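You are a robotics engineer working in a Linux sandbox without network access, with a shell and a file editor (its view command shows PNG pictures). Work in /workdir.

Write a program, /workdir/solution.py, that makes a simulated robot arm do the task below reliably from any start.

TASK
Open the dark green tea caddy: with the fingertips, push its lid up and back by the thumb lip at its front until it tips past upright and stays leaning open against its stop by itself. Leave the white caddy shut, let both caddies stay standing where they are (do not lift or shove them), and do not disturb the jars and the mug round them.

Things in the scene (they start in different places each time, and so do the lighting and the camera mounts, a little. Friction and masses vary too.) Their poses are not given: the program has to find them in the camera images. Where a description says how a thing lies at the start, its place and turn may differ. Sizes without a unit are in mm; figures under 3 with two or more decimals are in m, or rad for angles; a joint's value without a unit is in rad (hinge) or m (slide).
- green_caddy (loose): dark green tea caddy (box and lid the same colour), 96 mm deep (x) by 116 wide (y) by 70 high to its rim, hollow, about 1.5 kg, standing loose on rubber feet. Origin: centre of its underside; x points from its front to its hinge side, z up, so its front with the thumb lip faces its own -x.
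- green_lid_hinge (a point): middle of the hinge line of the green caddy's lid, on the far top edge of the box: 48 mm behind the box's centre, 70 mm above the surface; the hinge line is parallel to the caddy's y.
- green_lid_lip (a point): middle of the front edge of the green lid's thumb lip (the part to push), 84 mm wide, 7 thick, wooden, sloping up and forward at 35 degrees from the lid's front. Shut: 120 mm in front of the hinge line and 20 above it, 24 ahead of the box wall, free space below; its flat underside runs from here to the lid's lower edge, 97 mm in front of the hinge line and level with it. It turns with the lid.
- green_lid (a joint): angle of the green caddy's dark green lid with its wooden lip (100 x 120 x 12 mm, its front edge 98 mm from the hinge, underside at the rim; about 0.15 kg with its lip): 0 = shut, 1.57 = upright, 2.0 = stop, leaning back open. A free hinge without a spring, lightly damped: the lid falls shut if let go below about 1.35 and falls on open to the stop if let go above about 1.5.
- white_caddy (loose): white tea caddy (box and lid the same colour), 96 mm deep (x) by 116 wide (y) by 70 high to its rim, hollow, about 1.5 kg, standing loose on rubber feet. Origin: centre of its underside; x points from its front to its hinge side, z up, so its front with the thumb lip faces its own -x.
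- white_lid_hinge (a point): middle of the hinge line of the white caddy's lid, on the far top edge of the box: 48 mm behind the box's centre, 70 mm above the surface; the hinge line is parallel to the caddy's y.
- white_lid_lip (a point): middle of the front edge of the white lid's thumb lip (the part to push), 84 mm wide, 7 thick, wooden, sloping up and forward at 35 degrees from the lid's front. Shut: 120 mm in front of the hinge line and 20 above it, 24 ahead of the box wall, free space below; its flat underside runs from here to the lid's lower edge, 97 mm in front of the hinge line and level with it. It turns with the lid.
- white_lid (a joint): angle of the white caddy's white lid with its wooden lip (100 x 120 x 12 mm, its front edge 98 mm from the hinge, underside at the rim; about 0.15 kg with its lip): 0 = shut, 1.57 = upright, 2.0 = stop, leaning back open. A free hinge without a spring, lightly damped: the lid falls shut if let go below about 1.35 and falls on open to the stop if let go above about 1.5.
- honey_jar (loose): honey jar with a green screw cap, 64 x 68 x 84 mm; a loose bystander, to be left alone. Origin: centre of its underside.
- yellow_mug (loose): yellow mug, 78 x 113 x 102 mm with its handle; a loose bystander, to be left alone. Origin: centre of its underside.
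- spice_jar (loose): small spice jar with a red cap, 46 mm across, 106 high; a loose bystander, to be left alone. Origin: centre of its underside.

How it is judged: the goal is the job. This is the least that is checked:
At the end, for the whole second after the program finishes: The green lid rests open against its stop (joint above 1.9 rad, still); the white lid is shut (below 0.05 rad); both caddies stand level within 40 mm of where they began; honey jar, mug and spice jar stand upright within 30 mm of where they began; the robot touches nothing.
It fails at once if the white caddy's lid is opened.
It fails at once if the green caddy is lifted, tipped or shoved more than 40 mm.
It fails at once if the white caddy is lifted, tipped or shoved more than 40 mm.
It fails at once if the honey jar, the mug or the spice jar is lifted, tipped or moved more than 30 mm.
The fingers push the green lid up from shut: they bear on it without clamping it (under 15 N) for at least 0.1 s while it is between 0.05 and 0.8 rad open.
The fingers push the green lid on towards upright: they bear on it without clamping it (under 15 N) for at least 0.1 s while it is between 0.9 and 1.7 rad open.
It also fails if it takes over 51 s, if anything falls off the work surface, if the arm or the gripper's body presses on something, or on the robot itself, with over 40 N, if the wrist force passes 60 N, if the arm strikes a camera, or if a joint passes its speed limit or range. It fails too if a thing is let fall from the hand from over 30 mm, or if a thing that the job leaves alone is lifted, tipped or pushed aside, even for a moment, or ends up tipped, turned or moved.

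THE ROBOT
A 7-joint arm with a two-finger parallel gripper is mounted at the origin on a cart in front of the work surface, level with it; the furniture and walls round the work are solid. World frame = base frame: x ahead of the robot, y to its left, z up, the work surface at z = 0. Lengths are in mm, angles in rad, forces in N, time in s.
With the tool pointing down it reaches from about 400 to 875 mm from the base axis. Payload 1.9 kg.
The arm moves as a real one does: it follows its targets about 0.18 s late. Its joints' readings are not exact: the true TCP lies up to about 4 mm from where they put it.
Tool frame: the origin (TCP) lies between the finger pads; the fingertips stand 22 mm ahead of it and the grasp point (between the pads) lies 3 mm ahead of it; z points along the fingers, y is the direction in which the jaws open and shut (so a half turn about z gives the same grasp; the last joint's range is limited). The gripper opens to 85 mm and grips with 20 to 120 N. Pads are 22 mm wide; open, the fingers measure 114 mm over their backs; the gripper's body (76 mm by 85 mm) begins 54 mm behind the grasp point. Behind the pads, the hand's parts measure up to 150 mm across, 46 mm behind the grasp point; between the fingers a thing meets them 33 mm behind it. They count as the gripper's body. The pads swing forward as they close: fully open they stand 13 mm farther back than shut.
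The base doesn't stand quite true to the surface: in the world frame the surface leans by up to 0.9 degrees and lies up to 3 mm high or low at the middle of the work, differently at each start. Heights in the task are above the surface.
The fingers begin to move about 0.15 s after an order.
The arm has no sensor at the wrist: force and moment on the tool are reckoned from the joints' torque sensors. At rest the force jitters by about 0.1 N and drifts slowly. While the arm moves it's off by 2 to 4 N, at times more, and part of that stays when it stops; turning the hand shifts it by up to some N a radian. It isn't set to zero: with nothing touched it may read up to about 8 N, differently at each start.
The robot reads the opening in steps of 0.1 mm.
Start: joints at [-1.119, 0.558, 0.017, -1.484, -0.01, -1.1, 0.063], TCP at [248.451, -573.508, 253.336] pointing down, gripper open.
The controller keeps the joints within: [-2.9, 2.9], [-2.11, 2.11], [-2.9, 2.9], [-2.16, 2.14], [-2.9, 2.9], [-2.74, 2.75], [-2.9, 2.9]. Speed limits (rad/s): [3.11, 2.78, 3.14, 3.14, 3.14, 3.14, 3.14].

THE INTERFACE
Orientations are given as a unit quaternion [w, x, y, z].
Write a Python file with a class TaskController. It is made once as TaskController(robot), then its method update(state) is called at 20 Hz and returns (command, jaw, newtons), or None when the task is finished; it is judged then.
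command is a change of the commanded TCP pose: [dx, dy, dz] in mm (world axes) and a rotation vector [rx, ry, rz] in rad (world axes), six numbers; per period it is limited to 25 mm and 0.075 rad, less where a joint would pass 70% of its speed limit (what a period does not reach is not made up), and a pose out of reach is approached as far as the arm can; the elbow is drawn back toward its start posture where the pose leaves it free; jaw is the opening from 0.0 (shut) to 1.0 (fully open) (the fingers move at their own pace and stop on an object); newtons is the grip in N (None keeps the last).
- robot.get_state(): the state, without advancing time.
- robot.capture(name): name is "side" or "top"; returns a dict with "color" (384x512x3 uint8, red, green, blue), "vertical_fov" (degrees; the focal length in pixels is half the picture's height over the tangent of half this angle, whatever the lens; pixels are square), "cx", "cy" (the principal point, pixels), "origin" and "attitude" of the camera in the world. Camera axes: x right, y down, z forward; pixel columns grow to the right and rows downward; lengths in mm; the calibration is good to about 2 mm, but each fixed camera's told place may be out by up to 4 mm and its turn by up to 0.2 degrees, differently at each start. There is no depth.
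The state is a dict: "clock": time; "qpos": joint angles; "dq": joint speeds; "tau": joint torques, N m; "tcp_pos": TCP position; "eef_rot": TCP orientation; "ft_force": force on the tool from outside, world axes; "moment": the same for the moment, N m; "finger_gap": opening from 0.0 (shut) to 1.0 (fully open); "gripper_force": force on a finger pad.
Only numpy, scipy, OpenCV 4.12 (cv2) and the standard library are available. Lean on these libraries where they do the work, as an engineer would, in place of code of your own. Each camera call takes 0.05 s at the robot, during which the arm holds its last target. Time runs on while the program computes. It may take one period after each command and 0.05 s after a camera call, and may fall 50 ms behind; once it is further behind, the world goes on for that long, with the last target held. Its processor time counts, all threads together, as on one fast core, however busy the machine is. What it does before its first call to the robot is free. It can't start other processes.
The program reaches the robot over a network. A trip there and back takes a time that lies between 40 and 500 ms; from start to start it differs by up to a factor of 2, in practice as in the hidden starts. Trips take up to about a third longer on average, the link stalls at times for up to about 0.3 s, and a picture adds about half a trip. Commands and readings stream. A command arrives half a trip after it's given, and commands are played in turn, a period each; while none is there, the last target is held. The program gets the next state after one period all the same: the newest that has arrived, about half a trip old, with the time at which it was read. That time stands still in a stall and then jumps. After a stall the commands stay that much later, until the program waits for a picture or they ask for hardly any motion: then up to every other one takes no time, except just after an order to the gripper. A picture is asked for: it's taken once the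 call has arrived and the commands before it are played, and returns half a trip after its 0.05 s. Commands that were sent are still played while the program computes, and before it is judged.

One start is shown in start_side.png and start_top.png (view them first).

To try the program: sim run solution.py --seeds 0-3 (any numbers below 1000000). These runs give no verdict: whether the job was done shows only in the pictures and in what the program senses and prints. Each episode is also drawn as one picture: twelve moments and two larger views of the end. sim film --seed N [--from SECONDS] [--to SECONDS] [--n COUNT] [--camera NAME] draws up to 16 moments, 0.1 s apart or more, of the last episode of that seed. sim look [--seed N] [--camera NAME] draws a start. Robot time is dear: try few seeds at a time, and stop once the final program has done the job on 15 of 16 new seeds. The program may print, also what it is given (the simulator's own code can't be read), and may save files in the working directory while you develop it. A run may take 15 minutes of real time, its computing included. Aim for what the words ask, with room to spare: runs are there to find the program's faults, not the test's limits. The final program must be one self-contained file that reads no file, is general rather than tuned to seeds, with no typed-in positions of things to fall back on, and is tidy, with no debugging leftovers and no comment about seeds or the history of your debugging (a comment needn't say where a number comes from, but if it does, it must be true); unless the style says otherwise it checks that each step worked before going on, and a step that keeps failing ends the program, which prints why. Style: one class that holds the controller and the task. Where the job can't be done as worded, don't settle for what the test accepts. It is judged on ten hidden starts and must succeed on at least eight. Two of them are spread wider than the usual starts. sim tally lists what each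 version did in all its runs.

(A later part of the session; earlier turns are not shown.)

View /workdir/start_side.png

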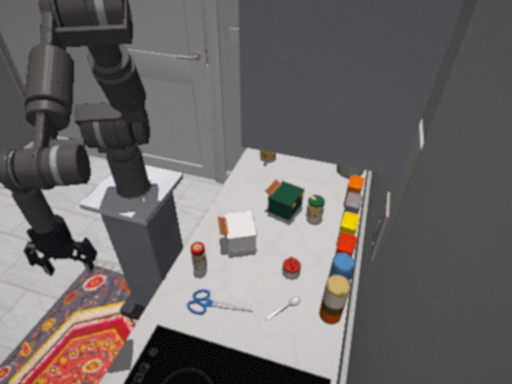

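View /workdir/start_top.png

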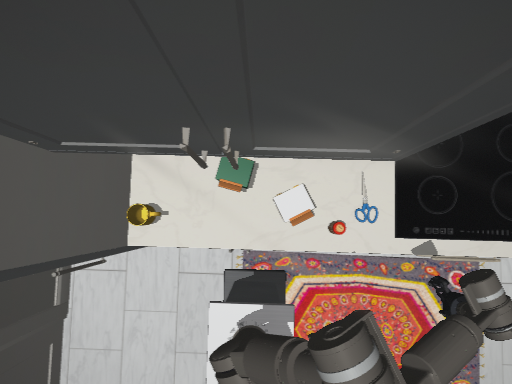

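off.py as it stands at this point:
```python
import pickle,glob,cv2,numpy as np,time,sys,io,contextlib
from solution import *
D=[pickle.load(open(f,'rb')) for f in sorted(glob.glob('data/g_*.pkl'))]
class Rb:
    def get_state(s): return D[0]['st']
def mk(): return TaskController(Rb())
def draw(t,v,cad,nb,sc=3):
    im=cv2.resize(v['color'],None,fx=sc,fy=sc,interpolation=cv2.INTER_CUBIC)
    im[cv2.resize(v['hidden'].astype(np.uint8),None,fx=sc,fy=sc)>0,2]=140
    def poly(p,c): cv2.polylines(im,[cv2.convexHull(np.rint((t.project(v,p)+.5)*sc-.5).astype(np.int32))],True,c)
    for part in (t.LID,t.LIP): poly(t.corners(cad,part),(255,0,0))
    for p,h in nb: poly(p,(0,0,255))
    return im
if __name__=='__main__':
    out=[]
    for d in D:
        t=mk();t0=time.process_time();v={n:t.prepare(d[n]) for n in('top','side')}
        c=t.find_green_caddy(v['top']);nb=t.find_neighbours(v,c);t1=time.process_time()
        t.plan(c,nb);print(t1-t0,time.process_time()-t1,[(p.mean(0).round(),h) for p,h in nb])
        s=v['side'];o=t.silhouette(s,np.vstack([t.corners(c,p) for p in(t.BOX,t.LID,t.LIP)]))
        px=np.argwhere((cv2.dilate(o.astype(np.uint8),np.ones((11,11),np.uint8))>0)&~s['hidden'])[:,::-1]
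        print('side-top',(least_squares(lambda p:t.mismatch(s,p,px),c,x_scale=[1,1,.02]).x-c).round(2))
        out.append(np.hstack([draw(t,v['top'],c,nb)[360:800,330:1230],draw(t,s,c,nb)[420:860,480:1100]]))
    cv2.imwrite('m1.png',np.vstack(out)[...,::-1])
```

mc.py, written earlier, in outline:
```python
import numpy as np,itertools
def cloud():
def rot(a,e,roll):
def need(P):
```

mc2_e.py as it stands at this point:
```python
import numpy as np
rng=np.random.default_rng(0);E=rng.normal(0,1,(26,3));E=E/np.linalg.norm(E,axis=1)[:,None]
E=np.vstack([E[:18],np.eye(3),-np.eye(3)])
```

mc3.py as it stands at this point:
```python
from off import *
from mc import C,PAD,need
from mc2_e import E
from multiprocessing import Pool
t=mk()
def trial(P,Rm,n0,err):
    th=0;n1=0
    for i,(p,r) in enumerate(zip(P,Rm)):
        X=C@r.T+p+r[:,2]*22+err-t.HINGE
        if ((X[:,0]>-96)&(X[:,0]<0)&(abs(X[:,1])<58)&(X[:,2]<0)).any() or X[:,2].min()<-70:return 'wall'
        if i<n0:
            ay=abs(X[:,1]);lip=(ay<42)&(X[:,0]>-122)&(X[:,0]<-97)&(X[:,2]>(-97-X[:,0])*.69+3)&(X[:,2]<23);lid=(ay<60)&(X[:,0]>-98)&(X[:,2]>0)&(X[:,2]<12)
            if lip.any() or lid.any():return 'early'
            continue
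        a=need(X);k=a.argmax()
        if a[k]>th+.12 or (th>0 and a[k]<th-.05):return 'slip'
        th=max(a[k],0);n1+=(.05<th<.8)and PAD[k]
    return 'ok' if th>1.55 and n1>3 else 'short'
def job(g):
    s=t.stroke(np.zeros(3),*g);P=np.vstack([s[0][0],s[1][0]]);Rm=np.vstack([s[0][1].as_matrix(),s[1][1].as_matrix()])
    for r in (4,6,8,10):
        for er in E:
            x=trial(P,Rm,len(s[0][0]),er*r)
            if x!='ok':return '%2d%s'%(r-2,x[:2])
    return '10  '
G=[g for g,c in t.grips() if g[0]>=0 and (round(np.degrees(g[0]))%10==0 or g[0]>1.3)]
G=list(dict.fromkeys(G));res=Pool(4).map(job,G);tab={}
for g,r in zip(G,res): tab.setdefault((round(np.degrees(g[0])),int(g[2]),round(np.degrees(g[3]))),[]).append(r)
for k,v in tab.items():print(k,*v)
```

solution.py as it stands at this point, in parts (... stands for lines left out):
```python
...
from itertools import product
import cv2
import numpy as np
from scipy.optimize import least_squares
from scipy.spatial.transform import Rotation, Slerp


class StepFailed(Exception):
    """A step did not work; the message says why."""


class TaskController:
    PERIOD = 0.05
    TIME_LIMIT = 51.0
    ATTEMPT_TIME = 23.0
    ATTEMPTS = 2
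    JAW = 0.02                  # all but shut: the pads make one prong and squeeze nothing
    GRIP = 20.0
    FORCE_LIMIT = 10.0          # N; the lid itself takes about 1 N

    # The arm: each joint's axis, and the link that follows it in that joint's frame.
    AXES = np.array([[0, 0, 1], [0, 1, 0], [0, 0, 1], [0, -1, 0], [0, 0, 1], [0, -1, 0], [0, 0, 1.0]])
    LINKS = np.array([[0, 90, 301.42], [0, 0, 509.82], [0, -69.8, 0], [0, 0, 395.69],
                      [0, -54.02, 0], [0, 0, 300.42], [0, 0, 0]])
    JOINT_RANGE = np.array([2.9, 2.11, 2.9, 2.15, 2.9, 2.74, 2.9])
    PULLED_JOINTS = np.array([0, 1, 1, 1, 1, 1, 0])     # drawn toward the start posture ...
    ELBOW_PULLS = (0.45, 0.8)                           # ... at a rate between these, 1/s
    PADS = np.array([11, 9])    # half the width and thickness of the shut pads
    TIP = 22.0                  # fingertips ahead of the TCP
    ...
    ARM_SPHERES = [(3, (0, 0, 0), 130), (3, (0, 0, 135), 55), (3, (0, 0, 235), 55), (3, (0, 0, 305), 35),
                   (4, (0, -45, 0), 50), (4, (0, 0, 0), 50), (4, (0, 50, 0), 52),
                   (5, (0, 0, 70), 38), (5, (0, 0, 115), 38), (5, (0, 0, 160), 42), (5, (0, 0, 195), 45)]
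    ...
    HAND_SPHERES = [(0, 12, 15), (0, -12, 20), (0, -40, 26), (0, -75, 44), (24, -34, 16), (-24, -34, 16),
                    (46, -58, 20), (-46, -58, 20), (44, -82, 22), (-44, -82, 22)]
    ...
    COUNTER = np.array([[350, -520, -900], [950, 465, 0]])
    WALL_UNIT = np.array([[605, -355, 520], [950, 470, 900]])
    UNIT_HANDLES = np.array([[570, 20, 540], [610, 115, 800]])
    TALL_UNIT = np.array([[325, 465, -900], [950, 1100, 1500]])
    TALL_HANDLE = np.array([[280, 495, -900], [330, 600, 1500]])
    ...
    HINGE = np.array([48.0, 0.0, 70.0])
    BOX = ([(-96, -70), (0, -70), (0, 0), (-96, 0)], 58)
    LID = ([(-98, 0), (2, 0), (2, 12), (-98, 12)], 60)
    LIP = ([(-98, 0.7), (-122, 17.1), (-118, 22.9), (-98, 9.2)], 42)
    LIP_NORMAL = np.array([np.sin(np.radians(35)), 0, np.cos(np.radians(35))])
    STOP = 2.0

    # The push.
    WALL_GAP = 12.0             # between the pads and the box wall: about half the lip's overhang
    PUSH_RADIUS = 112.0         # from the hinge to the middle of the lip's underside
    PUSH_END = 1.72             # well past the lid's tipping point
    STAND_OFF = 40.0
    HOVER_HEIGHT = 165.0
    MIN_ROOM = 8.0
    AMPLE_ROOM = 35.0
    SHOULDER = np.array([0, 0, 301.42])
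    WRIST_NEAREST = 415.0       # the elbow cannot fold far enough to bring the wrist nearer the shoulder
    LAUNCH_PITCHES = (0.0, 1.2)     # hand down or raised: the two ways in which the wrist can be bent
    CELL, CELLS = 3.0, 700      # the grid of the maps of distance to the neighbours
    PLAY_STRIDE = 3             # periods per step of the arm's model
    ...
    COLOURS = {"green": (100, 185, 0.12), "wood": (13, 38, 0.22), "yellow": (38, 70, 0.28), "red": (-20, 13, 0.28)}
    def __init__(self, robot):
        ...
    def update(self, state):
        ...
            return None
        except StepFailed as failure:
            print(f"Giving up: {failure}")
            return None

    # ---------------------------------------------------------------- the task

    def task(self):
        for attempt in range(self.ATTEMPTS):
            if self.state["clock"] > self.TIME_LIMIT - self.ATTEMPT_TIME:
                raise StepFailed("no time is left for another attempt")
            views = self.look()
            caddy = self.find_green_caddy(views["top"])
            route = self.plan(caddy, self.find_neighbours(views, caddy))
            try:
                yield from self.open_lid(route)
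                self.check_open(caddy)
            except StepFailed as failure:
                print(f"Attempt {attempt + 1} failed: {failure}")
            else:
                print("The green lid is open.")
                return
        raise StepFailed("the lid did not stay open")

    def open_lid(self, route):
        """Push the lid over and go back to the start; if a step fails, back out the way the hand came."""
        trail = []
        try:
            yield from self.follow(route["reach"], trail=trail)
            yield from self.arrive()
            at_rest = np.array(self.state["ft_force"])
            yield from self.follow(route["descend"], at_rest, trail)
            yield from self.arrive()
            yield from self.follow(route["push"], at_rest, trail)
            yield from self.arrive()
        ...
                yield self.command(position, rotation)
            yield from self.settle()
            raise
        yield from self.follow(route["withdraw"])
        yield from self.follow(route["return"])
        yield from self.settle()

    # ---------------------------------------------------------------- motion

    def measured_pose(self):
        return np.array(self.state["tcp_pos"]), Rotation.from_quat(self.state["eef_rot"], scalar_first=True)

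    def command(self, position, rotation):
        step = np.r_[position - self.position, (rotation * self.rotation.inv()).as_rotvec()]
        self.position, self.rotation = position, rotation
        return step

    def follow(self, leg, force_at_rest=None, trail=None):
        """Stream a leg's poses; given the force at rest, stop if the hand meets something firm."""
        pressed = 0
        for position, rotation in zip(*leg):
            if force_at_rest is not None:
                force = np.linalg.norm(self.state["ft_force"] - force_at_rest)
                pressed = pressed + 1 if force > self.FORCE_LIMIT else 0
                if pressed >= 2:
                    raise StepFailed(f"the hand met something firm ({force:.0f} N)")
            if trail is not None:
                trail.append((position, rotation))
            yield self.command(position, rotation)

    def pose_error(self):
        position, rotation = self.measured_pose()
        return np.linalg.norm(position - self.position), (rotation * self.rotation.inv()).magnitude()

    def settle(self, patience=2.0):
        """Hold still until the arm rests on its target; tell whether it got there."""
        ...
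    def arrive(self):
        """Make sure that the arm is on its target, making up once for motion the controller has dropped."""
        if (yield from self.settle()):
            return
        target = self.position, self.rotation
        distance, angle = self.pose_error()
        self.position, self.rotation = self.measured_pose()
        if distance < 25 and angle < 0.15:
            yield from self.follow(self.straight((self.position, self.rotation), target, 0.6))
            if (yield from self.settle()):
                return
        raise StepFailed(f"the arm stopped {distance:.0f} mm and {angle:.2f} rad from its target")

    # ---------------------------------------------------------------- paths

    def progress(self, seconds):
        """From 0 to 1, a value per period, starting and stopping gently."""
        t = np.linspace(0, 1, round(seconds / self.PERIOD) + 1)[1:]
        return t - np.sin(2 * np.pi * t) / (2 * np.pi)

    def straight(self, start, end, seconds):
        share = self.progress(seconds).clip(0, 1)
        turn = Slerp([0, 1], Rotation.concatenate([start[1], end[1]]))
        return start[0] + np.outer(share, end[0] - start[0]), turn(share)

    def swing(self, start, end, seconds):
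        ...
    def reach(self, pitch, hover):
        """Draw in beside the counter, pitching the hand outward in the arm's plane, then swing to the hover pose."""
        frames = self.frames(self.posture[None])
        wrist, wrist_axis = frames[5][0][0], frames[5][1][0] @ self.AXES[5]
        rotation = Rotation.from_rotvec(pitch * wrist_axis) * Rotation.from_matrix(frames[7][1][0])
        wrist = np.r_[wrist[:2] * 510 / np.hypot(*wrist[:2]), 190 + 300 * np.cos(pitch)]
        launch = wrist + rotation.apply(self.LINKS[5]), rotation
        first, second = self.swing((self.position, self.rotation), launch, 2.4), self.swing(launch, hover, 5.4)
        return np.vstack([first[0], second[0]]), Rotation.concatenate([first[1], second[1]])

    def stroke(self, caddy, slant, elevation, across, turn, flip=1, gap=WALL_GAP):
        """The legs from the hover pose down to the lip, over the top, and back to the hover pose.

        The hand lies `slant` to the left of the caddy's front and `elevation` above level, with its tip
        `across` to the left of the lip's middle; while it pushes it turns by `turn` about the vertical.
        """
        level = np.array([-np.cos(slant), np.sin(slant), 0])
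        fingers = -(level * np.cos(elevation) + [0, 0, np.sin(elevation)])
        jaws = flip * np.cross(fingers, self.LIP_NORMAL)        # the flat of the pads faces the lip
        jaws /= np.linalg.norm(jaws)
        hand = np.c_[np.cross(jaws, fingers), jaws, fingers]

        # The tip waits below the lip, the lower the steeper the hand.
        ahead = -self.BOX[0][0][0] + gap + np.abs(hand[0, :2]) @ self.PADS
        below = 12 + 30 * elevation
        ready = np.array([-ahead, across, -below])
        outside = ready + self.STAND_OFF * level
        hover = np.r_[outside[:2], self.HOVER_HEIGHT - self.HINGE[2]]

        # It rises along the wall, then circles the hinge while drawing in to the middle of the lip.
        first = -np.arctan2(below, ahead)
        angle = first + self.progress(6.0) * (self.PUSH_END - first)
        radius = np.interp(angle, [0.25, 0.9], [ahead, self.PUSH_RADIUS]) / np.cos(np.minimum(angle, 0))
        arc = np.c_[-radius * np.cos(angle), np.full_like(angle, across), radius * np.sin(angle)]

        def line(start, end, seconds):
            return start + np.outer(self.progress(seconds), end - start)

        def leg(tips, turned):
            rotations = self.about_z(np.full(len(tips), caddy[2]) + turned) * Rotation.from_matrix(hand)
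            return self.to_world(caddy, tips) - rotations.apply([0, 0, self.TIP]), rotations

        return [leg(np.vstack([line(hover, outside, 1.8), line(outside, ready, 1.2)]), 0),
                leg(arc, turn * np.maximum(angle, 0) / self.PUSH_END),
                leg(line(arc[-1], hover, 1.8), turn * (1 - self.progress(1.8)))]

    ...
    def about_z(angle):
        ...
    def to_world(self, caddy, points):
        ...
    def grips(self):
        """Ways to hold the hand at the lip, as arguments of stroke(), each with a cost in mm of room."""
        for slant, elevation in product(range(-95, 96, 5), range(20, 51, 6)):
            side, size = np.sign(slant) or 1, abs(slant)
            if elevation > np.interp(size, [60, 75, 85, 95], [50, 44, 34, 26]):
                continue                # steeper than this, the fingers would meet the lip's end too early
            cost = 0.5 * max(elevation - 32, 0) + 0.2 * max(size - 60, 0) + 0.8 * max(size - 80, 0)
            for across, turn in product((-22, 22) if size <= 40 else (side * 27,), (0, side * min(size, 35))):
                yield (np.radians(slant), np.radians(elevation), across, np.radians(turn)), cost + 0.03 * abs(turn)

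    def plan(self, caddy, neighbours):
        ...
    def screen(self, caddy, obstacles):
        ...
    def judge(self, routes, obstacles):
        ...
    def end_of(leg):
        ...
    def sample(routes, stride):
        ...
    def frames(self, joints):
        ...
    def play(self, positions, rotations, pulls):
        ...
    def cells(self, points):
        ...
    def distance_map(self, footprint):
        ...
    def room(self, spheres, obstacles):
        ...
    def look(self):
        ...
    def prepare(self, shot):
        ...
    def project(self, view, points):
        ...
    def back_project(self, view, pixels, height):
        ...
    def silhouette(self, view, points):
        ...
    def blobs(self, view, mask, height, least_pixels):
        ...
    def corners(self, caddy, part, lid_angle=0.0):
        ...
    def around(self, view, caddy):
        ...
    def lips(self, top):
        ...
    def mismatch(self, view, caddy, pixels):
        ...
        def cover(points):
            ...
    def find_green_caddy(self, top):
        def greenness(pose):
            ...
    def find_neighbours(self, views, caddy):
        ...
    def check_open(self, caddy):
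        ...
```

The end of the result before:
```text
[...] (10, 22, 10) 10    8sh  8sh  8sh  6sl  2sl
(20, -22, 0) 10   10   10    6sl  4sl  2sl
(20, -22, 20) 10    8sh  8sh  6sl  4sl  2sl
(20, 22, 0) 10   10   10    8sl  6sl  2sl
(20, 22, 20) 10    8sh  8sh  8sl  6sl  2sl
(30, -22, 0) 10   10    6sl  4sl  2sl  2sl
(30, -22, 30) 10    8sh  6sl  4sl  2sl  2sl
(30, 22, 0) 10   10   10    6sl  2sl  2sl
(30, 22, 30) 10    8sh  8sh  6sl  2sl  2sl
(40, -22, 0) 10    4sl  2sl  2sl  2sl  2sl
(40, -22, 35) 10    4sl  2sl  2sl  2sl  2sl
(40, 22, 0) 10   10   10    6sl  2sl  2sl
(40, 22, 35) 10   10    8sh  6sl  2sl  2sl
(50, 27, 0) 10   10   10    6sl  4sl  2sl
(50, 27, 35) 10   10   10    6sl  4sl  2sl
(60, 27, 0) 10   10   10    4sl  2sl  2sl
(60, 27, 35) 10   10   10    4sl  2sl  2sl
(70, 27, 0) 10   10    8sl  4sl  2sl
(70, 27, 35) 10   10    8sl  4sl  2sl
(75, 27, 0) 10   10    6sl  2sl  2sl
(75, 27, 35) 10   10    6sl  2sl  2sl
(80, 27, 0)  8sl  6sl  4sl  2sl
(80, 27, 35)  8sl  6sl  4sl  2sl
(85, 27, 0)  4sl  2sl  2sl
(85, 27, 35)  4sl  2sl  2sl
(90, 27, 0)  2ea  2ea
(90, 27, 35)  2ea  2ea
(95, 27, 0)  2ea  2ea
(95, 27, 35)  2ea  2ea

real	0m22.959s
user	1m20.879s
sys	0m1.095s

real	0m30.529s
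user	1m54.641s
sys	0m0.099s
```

```bash
cd /workdir; cat > mc3.py <<'E'
from off import *
from mc import need
from mc2_e import E
from multiprocessing import Pool
def cloud():
    P=[];pad=[]
    for s in list(np.arange(0,60,.7))+list(np.arange(60,125,3.)):
        secs=[(11,np.interp(s,[0,18,38],[8.5,10,15]))] if s<38 else [(np.interp(s,[38,39],[19.4,19.5]),np.interp(s,[38,40,44,51,73],[9,13,15,16,18])),(13.5,np.interp(s,[38,51,88,110,125],[15,33,63,50,40]))]
        if s>=73: secs.append((38,30))
        for hx,hy in secs:
            for t in np.linspace(-1,1,21 if s<.1 or 38<=s<38.8 else 6):
                for p in((hx,t*hy),(-hx,t*hy),(t*hx,hy),(t*hx,-hy)): P.append((*p,-s));pad.append(s<38)
    return np.array(P),np.array(pad)
C,PAD=cloud()
t=mk()
def trial(P,Rm,n0,err,tr=None):
    th=0;n1=0;ph0=None
    for i,(p,r) in enumerate(zip(P,Rm)):
        if i<n0-12 and i%3: continue
        tip=p+r[:,2]*22+err-t.HINGE;X=C@r.T+tip
        if ((X[:,0]>-96)&(X[:,0]<0)&(abs(X[:,1])<58)&(X[:,2]<0)).any() or X[:,2].min()<-70:return 'wall'
        if i<n0:
            ay=abs(X[:,1]);lip=(ay<42)&(X[:,0]>-122)&(X[:,0]<-97)&(X[:,2]>(-97-X[:,0])*.69+3)&(X[:,2]<23);lid=(ay<60)&(X[:,0]>-98)&(X[:,2]>0)&(X[:,2]<12)
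            if lip.any() or lid.any():return 'early'
            continue
        a=need(X);k=a.argmax();ph=np.arctan2(tip[2],-tip[0])
        if tr is not None: tr.append('%.2f:%.2f(s%.0f r%.0f y%.0f)'%(ph,a[k],-C[k,2],np.hypot(X[k,0],X[k,2]),X[k,1]))
        if a[k]>th+.12: return 'jump'
        if th>0 and a[k]<th-.08:return 'drop'
        th=max(a[k],0);n1+=(.05<th<.8)and PAD[k]
    return 'short' if th<1.55 else 'ok' if n1>3 else 'nopad'
def path(g):
    s=t.stroke(np.zeros(3),*g);return np.vstack([s[0][0],s[1][0]]),np.vstack([s[0][1].as_matrix(),s[1][1].as_matrix()]),len(s[0][0])
def job(g):
    p=path(g)
    for r in (4,6,8,10):
        for er in E:
            x=trial(*p,er*r)
            if x!='ok':return '%2d%s'%(r-2,x[:2])
    return '10  '
if __name__=='__main__':
  G=[g for g,c in t.grips() if g[0]>=0 and (round(np.degrees(g[0]))%20==0 or g[0]>1.2 or round(np.degrees(g[0])) in(30,50)) and g[3]==0]
  G=list(dict.fromkeys(G));res=Pool(4).map(job,G,1);tab={}
  for g,r in zip(G,res): tab.setdefault((round(np.degrees(g[0])),int(g[2]),round(np.degrees(g[3]))),[]).append(r)
  for k,v in tab.items():print(k,*v)
  for a,e,y in ((40,44,22),(40,26,-22),(85,26,27),(0,50,22)):
    p=path((np.radians(a),np.radians(e),y,0))
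    for er in E:
        tr=[];x=trial(*p,er*6,tr)
        if x!='ok':print(a,e,y,x,(er*6).round(),tr[-5:]);break
E
time OMP_NUM_THREADS=1 OPENBLAS_NUM_THREADS=1 python mc3.py
```

```text
(0, -22, 0) 10    8sh  8sh  8sh  8dr  4dr
(0, 22, 0) 10    8sh  8sh  8sh  8dr  4dr
(20, -22, 0) 10   10   10   10   10    2dr
(20, 22, 0) 10   10   10   10   10    2dr
(30, -22, 0) 10   10   10   10    8dr  2dr
(30, 22, 0) 10   10   10   10    4dr  2dr
(40, -22, 0) 10   10   10    6ju  2dr  2ju
(40, 22, 0) 10   10   10   10    2dr  2dr
(50, 27, 0) 10   10   10   10    2dr  2dr
(60, 27, 0) 10   10    8dr  4dr  2dr  2dr
(70, 27, 0) 10   10    8dr  4dr  2dr
(75, 27, 0) 10   10   10    2dr  2dr
(80, 27, 0) 10    8ea  6dr  2dr
(85, 27, 0)  6ea  4ea  4ea
(90, 27, 0)  2ea  2ea
(95, 27, 0)  2ea  2ea
40 44 22 drop [ 1. -5.  3.] ['-0.18:-0.01(s38 r123 y41)', '-0.17:-0.00(s38 r123 y41)', '-0.16:0.01(s38 r123 y41)', '-0.15:0.02(s38 r123 y41)', '-0.14:-0.06(s31 r123 y42)']
85 26 27 early [ 5. -3.  1.] []
0 50 22 drop [ 4.  3. -2.] ['-0.26:-0.03(s39 r123 y37)', '-0.25:-0.02(s39 r123 y37)', '-0.23:-0.01(s38 r123 y35)', '-0.22:0.00(s38 r123 y35)', '-0.21:-0.08(s30 r123 y38)']

real	0m24.210s
user	1m33.072s
sys	0m0.095s
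```

```bash
cd /workdir; sed -i 's/if th>0 and a\[k\]<th-.08/if max(a[k],0)<th-.08/' mc3.py; cat > mc4.py <<'E'
from mc3 import *
def job2(x):
    a,e,y,g,b=x;t.LIP_NORMAL=np.array([np.cos(np.radians(b)),0,np.sin(np.radians(b))])
    p=path((np.radians(a),np.radians(e),y,0,1,g));r=[trial(*p,er*7) for er in E]
    return r.count('ok'),''.join(k[0]+str(r.count(k)) for k in set(r) if k!='ok')
for a,e,ys in ((40,44,(22,)),(40,50,(22,)),(55,44,(22,27)),(75,38,(24,30)),(85,26,(24,28,32)),(90,26,(28,32)),(95,26,(28,32))):
    X=[(a,e,y,g,b) for y in ys for g in (12,15,18) for b in (25,55,80)]
    r=Pool(4).map(job2,X,1);o=sorted(zip(r,X),reverse=True)
    print(a,e,[(v,x[2:]) for v,x in o[:6]],flush=True)
E
time OMP_NUM_THREADS=1 OPENBLAS_NUM_THREADS=1 python mc4.py
```

```text
40 44 [((24, ''), (22, 18, 55)), ((24, ''), (22, 18, 25)), ((24, ''), (22, 15, 80)), ((24, ''), (22, 15, 55)), ((24, ''), (22, 15, 25)), ((24, ''), (22, 12, 80))]
40 50 [((24, ''), (22, 18, 25)), ((24, ''), (22, 15, 80)), ((24, ''), (22, 15, 25)), ((24, ''), (22, 12, 25)), ((23, 'd1'), (22, 18, 80)), ((23, 'd1'), (22, 18, 55))]
55 44 [((24, ''), (27, 18, 55)), ((24, ''), (27, 18, 25)), ((24, ''), (27, 15, 80)), ((24, ''), (27, 15, 55)), ((24, ''), (27, 12, 80)), ((24, ''), (22, 18, 55))]
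75 38 [((24, ''), (30, 18, 55)), ((24, ''), (30, 18, 25)), ((24, ''), (30, 15, 80)), ((24, ''), (30, 15, 55)), ((24, ''), (30, 15, 25)), ((24, ''), (30, 12, 80))]
85 26 [((24, ''), (32, 18, 55)), ((24, ''), (32, 18, 25)), ((24, ''), (32, 15, 80)), ((24, ''), (32, 15, 55)), ((24, ''), (32, 15, 25)), ((24, ''), (32, 12, 80))]
90 26 [((24, ''), (32, 18, 55)), ((24, ''), (32, 18, 25)), ((24, ''), (32, 15, 55)), ((24, ''), (32, 15, 25)), ((24, ''), (28, 18, 55)), ((24, ''), (28, 18, 25))]
95 26 [((24, ''), (32, 18, 25)), ((24, ''), (28, 18, 25)), ((23, 'e1'), (32, 18, 55)), ((23, 'd1'), (32, 15, 25)), ((21, 'e3'), (32, 15, 55)), ((21, 'e3'), (32, 12, 25))]

real	0m13.303s
user	0m46.050s
sys	0m0.239s
```

```bash
cd /workdir; python - <<'E'
s=open('solution.py').read()
def rep(a,b):
    global s
    assert a in s,a
    s=s.replace(a,b)
def between(a,b,new):
    global s
    i=s.index(a);j=s.index(b,i);s=s[:i]+new+s[j:]
rep('PUSH_END = 1.72','PUSH_END = 1.76');rep('hover, 5.4)','hover, 5.8)');rep('WALL_GAP = 12.0','WALL_GAP = 12.5')
rep('''        # The tip waits below the lip, the lower the steeper the hand.
''','''        # The tip waits below the lip. A steep or sideways hand keeps lower and farther out, for its knuckles' sake.
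        gap += np.interp(np.degrees(abs(slant)), [70, 90], [0, 3]) + np.interp(np.degrees(elevation), [35, 50], [0, 2])
''')
rep('''            for across, turn in product((-22, 22) if size <= 40 else (side * 27,), (0, side * min(size, 35))):''',
'''            spots = (-22, 22) if size <= 40 else (side * np.interp(size, [45, 85], [25, 31]),)
            for across, turn in product(spots, {0, side * min(size, 35)}):''')
between('    def task(self)','    # ---------------------------------------------------------------- motion','''    def task(self):
        views = self.look()
        caddy = self.find_green_caddy(views["top"])
        grip, reach = self.plan(caddy, self.find_neighbours(views, caddy))
        print(f"Green caddy at ({caddy[0]:.0f}, {caddy[1]:.0f}), turned {np.degrees(caddy[2]):.0f} deg; "
              f"the hand comes in at a slant of {np.degrees(grip[0]):.0f} deg, {np.degrees(grip[1]):.0f} deg steep.")
        yield from self.follow([reach], self.REACH_FORCE)

        gap = self.WALL_GAP
        while self.state["clock"] < self.TIME_LIMIT - self.ATTEMPT_TIME:
            try:
                yield from self.follow(self.stroke(caddy, *grip, gap), self.PUSH_FORCE)
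            except Blocked as failure:
                print(f"Backed out: {failure}.")
                gap += self.GAP_STEP
            else:
                gap -= self.GAP_STEP            # if the lid is still shut, the tip has missed the lip
            views = self.look()
            self.after=views
            return
        raise StepFailed("the lid is not open, and no time is left for another try")

''')
between('    def follow(self','    def pose_error','''    def follow(self, legs, force_limit):
        """Move along the legs, making sure of each; if the hand meets something firm, back out the way it came."""
        at_rest = np.array(self.state["ft_force"])
        trail, pressed = [(self.position, self.rotation)], 0
        for leg in legs:
            for pose in zip(*leg):
                force = np.linalg.norm(self.state["ft_force"] - at_rest)
                pressed = pressed + 1 if force > force_limit else 0
                if pressed >= 2:
                    yield from self.stream(reversed(trail))
                    yield from self.arrive()
                    raise Blocked(f"the hand met something firm ({force:.0f} N)")
                trail.append(pose)
                yield self.command(*pose)
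            yield from self.arrive()

    def stream(self, poses):
        for pose in poses:
            yield self.command(*pose)

''')
rep('yield from self.follow(self.straight((self.position, self.rotation), target, 0.6))','yield from self.stream(self.straight(target, 0.6))')
between('    def straight(','    def swing','''    def straight(self, end, seconds):
        """Poses on the straight way from the commanded pose to another."""
        share = self.progress(seconds).clip(0, 1)
        turn = Slerp([0, 1], Rotation.concatenate([self.rotation, end[1]]))
        return zip(self.position + np.outer(share, end[0] - self.position), turn(share))

''')
rep('''class TaskController:''','''class Blocked(StepFailed):
    """The hand met something firm and has backed out."""


class TaskController:''')
rep('''    ATTEMPT_TIME = 23.0
    ATTEMPTS = 2
''','''    ATTEMPT_TIME = 17.0
''')
rep('''    FORCE_LIMIT = 10.0          # N; the lid itself takes about 1 N
''','''    REACH_FORCE = 18.0          # N; more than this means that the hand has met something
    PUSH_FORCE = 8.0            # N; the lid itself takes about 1 N
''')
rep("    PUSH_RADIUS =","    GAP_STEP = 4.0              # correction to the gap after a try that failed\n    PUSH_RADIUS =")
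open('solution.py','w').write(s)
E
cat > tail.py <<'E'


import pickle as _pk, time as _tm
_Base = TaskController
class TaskController(_Base):
    def __init__(s, robot):
        s.log=[]; s.shots=[]; s.marks=[]; s.cad=None
        super().__init__(robot)
    def look(s):
        v=super().look(); s.shots.append((s.state,{n:{k:v[n][k] for k in ('color','vertical_fov','cx','cy','origin','attitude')} for n in v})); return v
    def plan(s,c,nb):
        s.cad=c; s.nb=nb; r=super().plan(c,nb); s.grip=r[0]; return r
    def arrive(s):
        t=s.state['clock']; yield from super().arrive(); s.marks.append((len(s.log),t,s.state['clock']))
    def update(s,st):
        r=super().update(st); s.log.append((st,s.position.copy()))
        if r is None or len(s.log)%100==0:
            if s.cad is not None:
                _pk.dump(dict(log=s.log,shots=s.shots,marks=s.marks,cad=s.cad,nb=s.nb,grip=getattr(s,'grip',None),dbg=getattr(s,'dbg',None)),open('data/r_%.0f_%.0f.pkl'%tuple(s.cad[:2]),'wb'))
        return r
E
cat solution.py tail.py > dev.py; sim run dev.py --seeds 0-3 --film
```

```text
seed 0: ran (23.14 s, 0.93 s of it while the program computed)
  peaks (forces smoothed over 0.04 s; joint_speed as a share of its limit): {'wrist_N': 1.6, 'joint_speed': 0.32}
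  printed:
    Green caddy at (575, 197), turned -17 deg; the hand comes in at a slant of 15 deg, 32 deg steep.
seed 1: ran (22.84 s, 1.03 s of it while the program computed)
  peaks (forces smoothed over 0.04 s; joint_speed as a share of its limit): {'wrist_N': 2.88, 'joint_speed': 0.49}
  printed:
    Green caddy at (618, -254), turned 10 deg; the hand comes in at a slant of -70 deg, 32 deg steep.
seed 2: ran (23.12 s, 1.04 s of it while the program computed)
  peaks (forces smoothed over 0.04 s; joint_speed as a share of its limit): {'wrist_N': 3.04, 'joint_speed': 0.31}
  printed:
    Green caddy at (562, 243), turned -2 deg; the hand comes in at a slant of 30 deg, 32 deg steep.
seed 3: ran (22.71 s, 1.04 s of it while the program computed)
  peaks (forces smoothed over 0.04 s; joint_speed as a share of its limit): {'wrist_N': 1.91, 'joint_speed': 0.11}
  printed:
    Green caddy at (500, -88), turned -6 deg; the hand comes in at a slant of -65 deg, 26 deg steep.
seed 0 drawn, picture: /workdir/pics/film_10_0.png
seed 1 drawn, picture: /workdir/pics/film_10_1.png
seed 2 drawn, picture: /workdir/pics/film_10_2.png
seed 3 drawn, picture: /workdir/pics/film_10_3.png
4 run
```

View /workdir/pics/film_10_2.png

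```bash
cd /workdir; cat > ana.py <<'E'
from off import *
import os
np.set_printoptions(precision=2,suppress=True,linewidth=200)
N=int(sys.argv[1]);F=sorted(glob.glob('data/r_*.pkl'),key=os.path.getmtime)[-N:];out=[]
for f in F:
    d=pickle.load(open(f,'rb'));t=mk();log=d['log'];m=d['marks'];print(f,'marks',[(round(a,1),round(b-a,2)) for _,a,b in m])
    Q=np.array([s['qpos'] for s,_ in log]);Fo=np.array([s['ft_force'] for s,_ in log]);P=np.array([s['tcp_pos'] for s,_ in log]);Pc=np.array([p for _,p in log])
    fr=t.frames(Q);sp=t.ARM_SPHERES+[(7,(0,y,z),r) for y,z,r in t.HAND_SPHERES]
    room=t.room([((fr[i][0]+fr[i][1]@np.array(a,float))[None],r) for i,a,r in sp],[(t.distance_map(p),h) for p,h in d['nb']])
    print('  room %.0f q4 %.3f'%(room[0],Q[:,3].min()),'dF reach %.1f stroke %.1f'%(np.linalg.norm(Fo[:m[0][0]]-Fo[0],axis=1).max(),np.linalg.norm(Fo[m[0][0]:]-Fo[m[0][0]],axis=1).max()),
       'off path %.1f'%max(np.linalg.norm(Pc[m[0][0]-1:]-p,axis=1).min() for p in P[m[0][0]:]),'gap',round(log[-1][0]['finger_gap'],3),round(max(s['gripper_force'] for s,_ in log),1))
    if d['dbg']:
        g=d['dbg'];print('  pred room %.0f lim %.3f p%.1f'%(g['room'],g['lim'],g['opt'][2]))
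        for k,j in ((0,55),(1,75),(2,114)): print('   ',Q[m[k][0]-1],g['J'][j],g['J2'][j])
    row=[]
    for n in ('top','side'):
        v=t.prepare(d['shots'][-1][1][n]);c=d['cad'];im=cv2.resize(v['color'],None,fx=4,fy=4,interpolation=cv2.INTER_CUBIC)
        for part in (t.LID,t.LIP): cv2.polylines(im,[cv2.convexHull(np.rint((t.project(v,t.corners(c,part,2.))+.5)*4-.5).astype(np.int32))],True,(255,0,0))
        u=(t.project(v,np.array([[c[0],c[1],90]]))[0]*4).astype(int);row.append(im[u[1]-200:u[1]+200,u[0]-200:u[0]+200])
    out.append(np.vstack(row))
while len(out)%4: out.append(out[0]*0)
cv2.imwrite('m1.png',np.vstack([np.hstack(out[i:i+4]) for i in range(0,len(out),4)])[...,::-1])
E
python ana.py 4
```

View /workdir/m1.png

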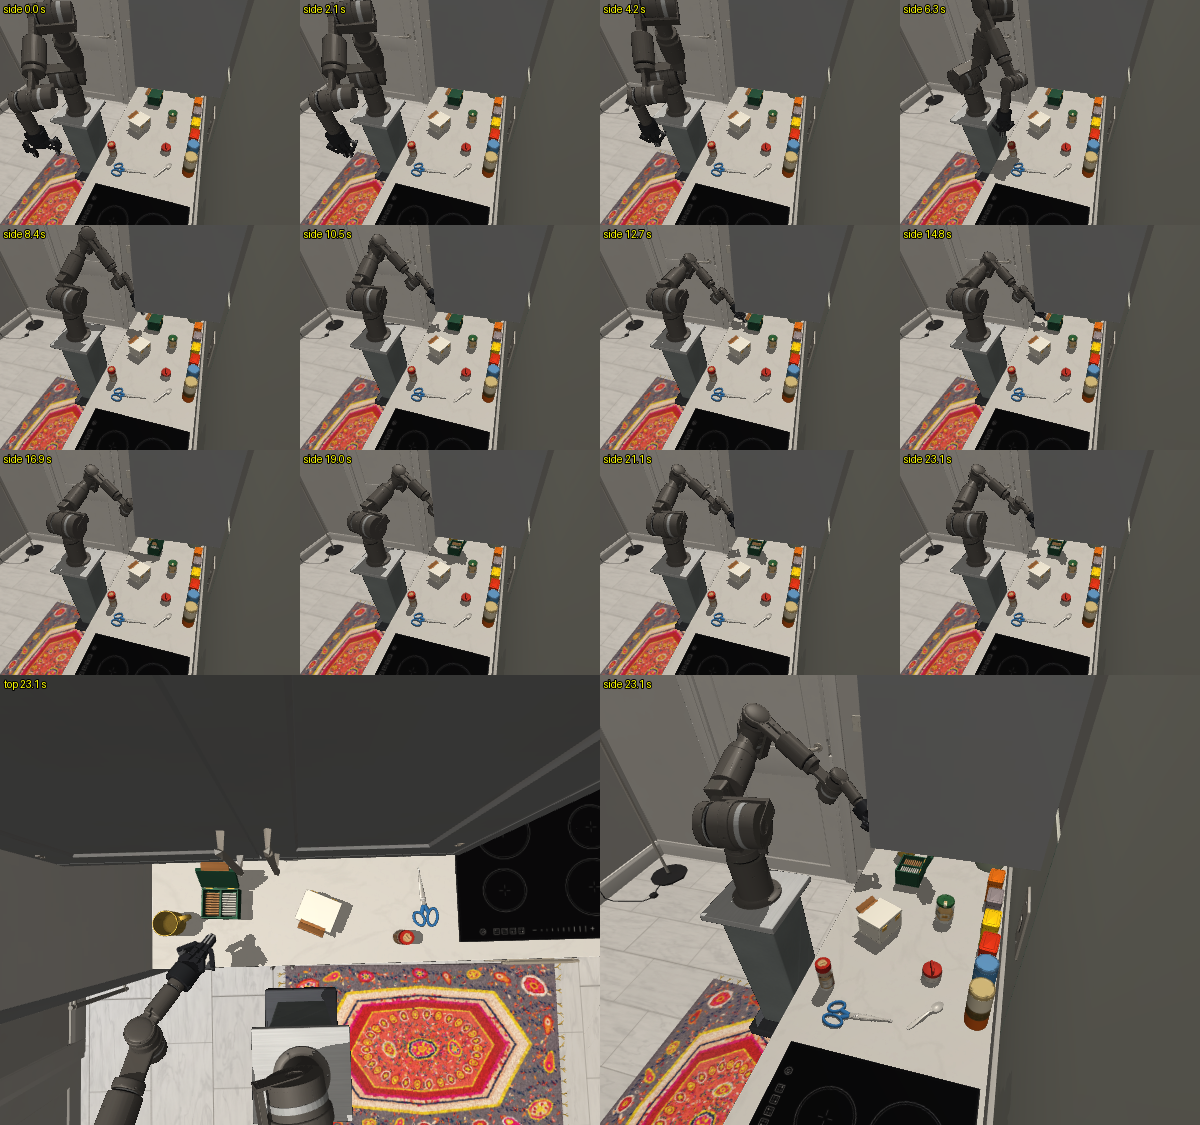

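```text
data/r_575_197.pkl marks [(9.4, 0.75), (13.1, 0.2), (19.3, 0.2), (21.3, 0.25)]
  room 21 q4 -2.092 dF reach 8.4 stroke 5.1 off path 5.1 gap 0.019 0.7
  pred room 23 lim 0.048 p0.0
    [ 1.67  1.23 -1.02 -2.09 -0.32 -0.24  1.83] [ 1.67  1.21 -1.01 -2.1  -0.42 -0.24  1.93] [ 1.67  1.23 -1.02 -2.09 -0.32 -0.24  1.83]
    [ 1.57  1.52 -0.95 -2.03 -0.07 -0.04  1.77] [ 1.57  1.52 -0.95 -2.04 -0.15 -0.03  1.85] [ 1.57  1.52 -0.95 -2.03 -0.04 -0.04  1.74]
    [ 1.29  1.27 -1.08 -1.86 -0.05 -0.1   1.36] [ 1.29  1.27 -1.07 -1.87 -0.1  -0.1   1.4 ] [ 1.29  1.27 -1.07 -1.86 -0.04 -0.1   1.35]
data/r_618_-254.pkl marks [(9.5, 0.2), (12.7, 0.2), (18.9, 0.21), (20.9, 0.3)]
  room 35 q4 -1.986 dF reach 9.1 stroke 5.8 off path 4.5 gap 0.019 1.0
  pred room 37 lim 0.162 p1.2
    [-1.3   1.05  0.92 -1.21  0.16 -1.57 -1.36] [-1.31  1.06  0.96 -1.22  0.13 -1.57 -1.34] [-1.19  1.02  0.71 -1.16  0.29 -1.61 -1.48]
    [-1.1   1.15  0.58 -1.22  0.32 -1.44 -1.62] [-1.12  1.15  0.61 -1.23  0.3  -1.43 -1.61] [-1.07  1.14  0.51 -1.2   0.37 -1.46 -1.66]
    [-0.9   1.11  0.62 -0.83  0.4  -1.66 -1.33] [-0.9   1.11  0.62 -0.84  0.39 -1.66 -1.33] [-0.9   1.11  0.62 -0.83  0.4  -1.66 -1.33]
data/r_500_-88.pkl marks [(9.5, 0.2), (12.7, 0.25), (18.9, 0.2), (20.9, 0.2)]
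  room 41 q4 -2.036 dF reach 5.2 stroke 4.2 off path 5.3 gap 0.019 0.7
  pred room 46 lim 0.088 p0.0
    [-1.07  0.7   0.13 -2.01  0.96 -1.27  1.01] [-1.12  0.7   0.19 -2.02  0.94 -1.23  1.03] [-1.14  0.69  0.22 -2.03  0.93 -1.22  1.04]
    [-1.05  0.96  0.2  -2.01  1.04 -1.05  0.81] [-1.12  0.96  0.3  -2.04  1.   -0.98  0.86] [-1.14  0.96  0.32 -2.04  0.98 -0.97  0.87]
    [-0.94  0.74  0.33 -1.78  1.01 -1.14  1.31] [-0.97  0.74  0.37 -1.79  1.   -1.12  1.32] [-0.97  0.74  0.37 -1.79  0.99 -1.12  1.32]
data/r_562_243.pkl marks [(9.6, 0.19), (12.8, 0.26), (19.0, 0.25), (21.0, 0.36)]
  room 29 q4 -2.076 dF reach 3.6 stroke 4.8 off path 5.0 gap 0.019 1.1
  pred room 31 lim 0.066 p0.0
    [ 1.68  1.13 -0.93 -2.08 -0.6  -0.36  1.96] [ 1.67  1.11 -0.91 -2.08 -0.66 -0.37  2.02] [ 1.68  1.14 -0.94 -2.07 -0.55 -0.35  1.92]
    [ 1.61  1.48 -0.93 -2.02 -0.3  -0.11  1.86] [ 1.6   1.47 -0.92 -2.03 -0.4  -0.1   1.96] [ 1.61  1.49 -0.93 -2.01 -0.23 -0.11  1.8 ]
    [ 1.34  1.24 -1.03 -1.79 -0.27 -0.24  1.45] [ 1.34  1.23 -1.02 -1.8  -0.32 -0.24  1.5 ] [ 1.34  1.24 -1.03 -1.79 -0.26 -0.24  1.44]
```

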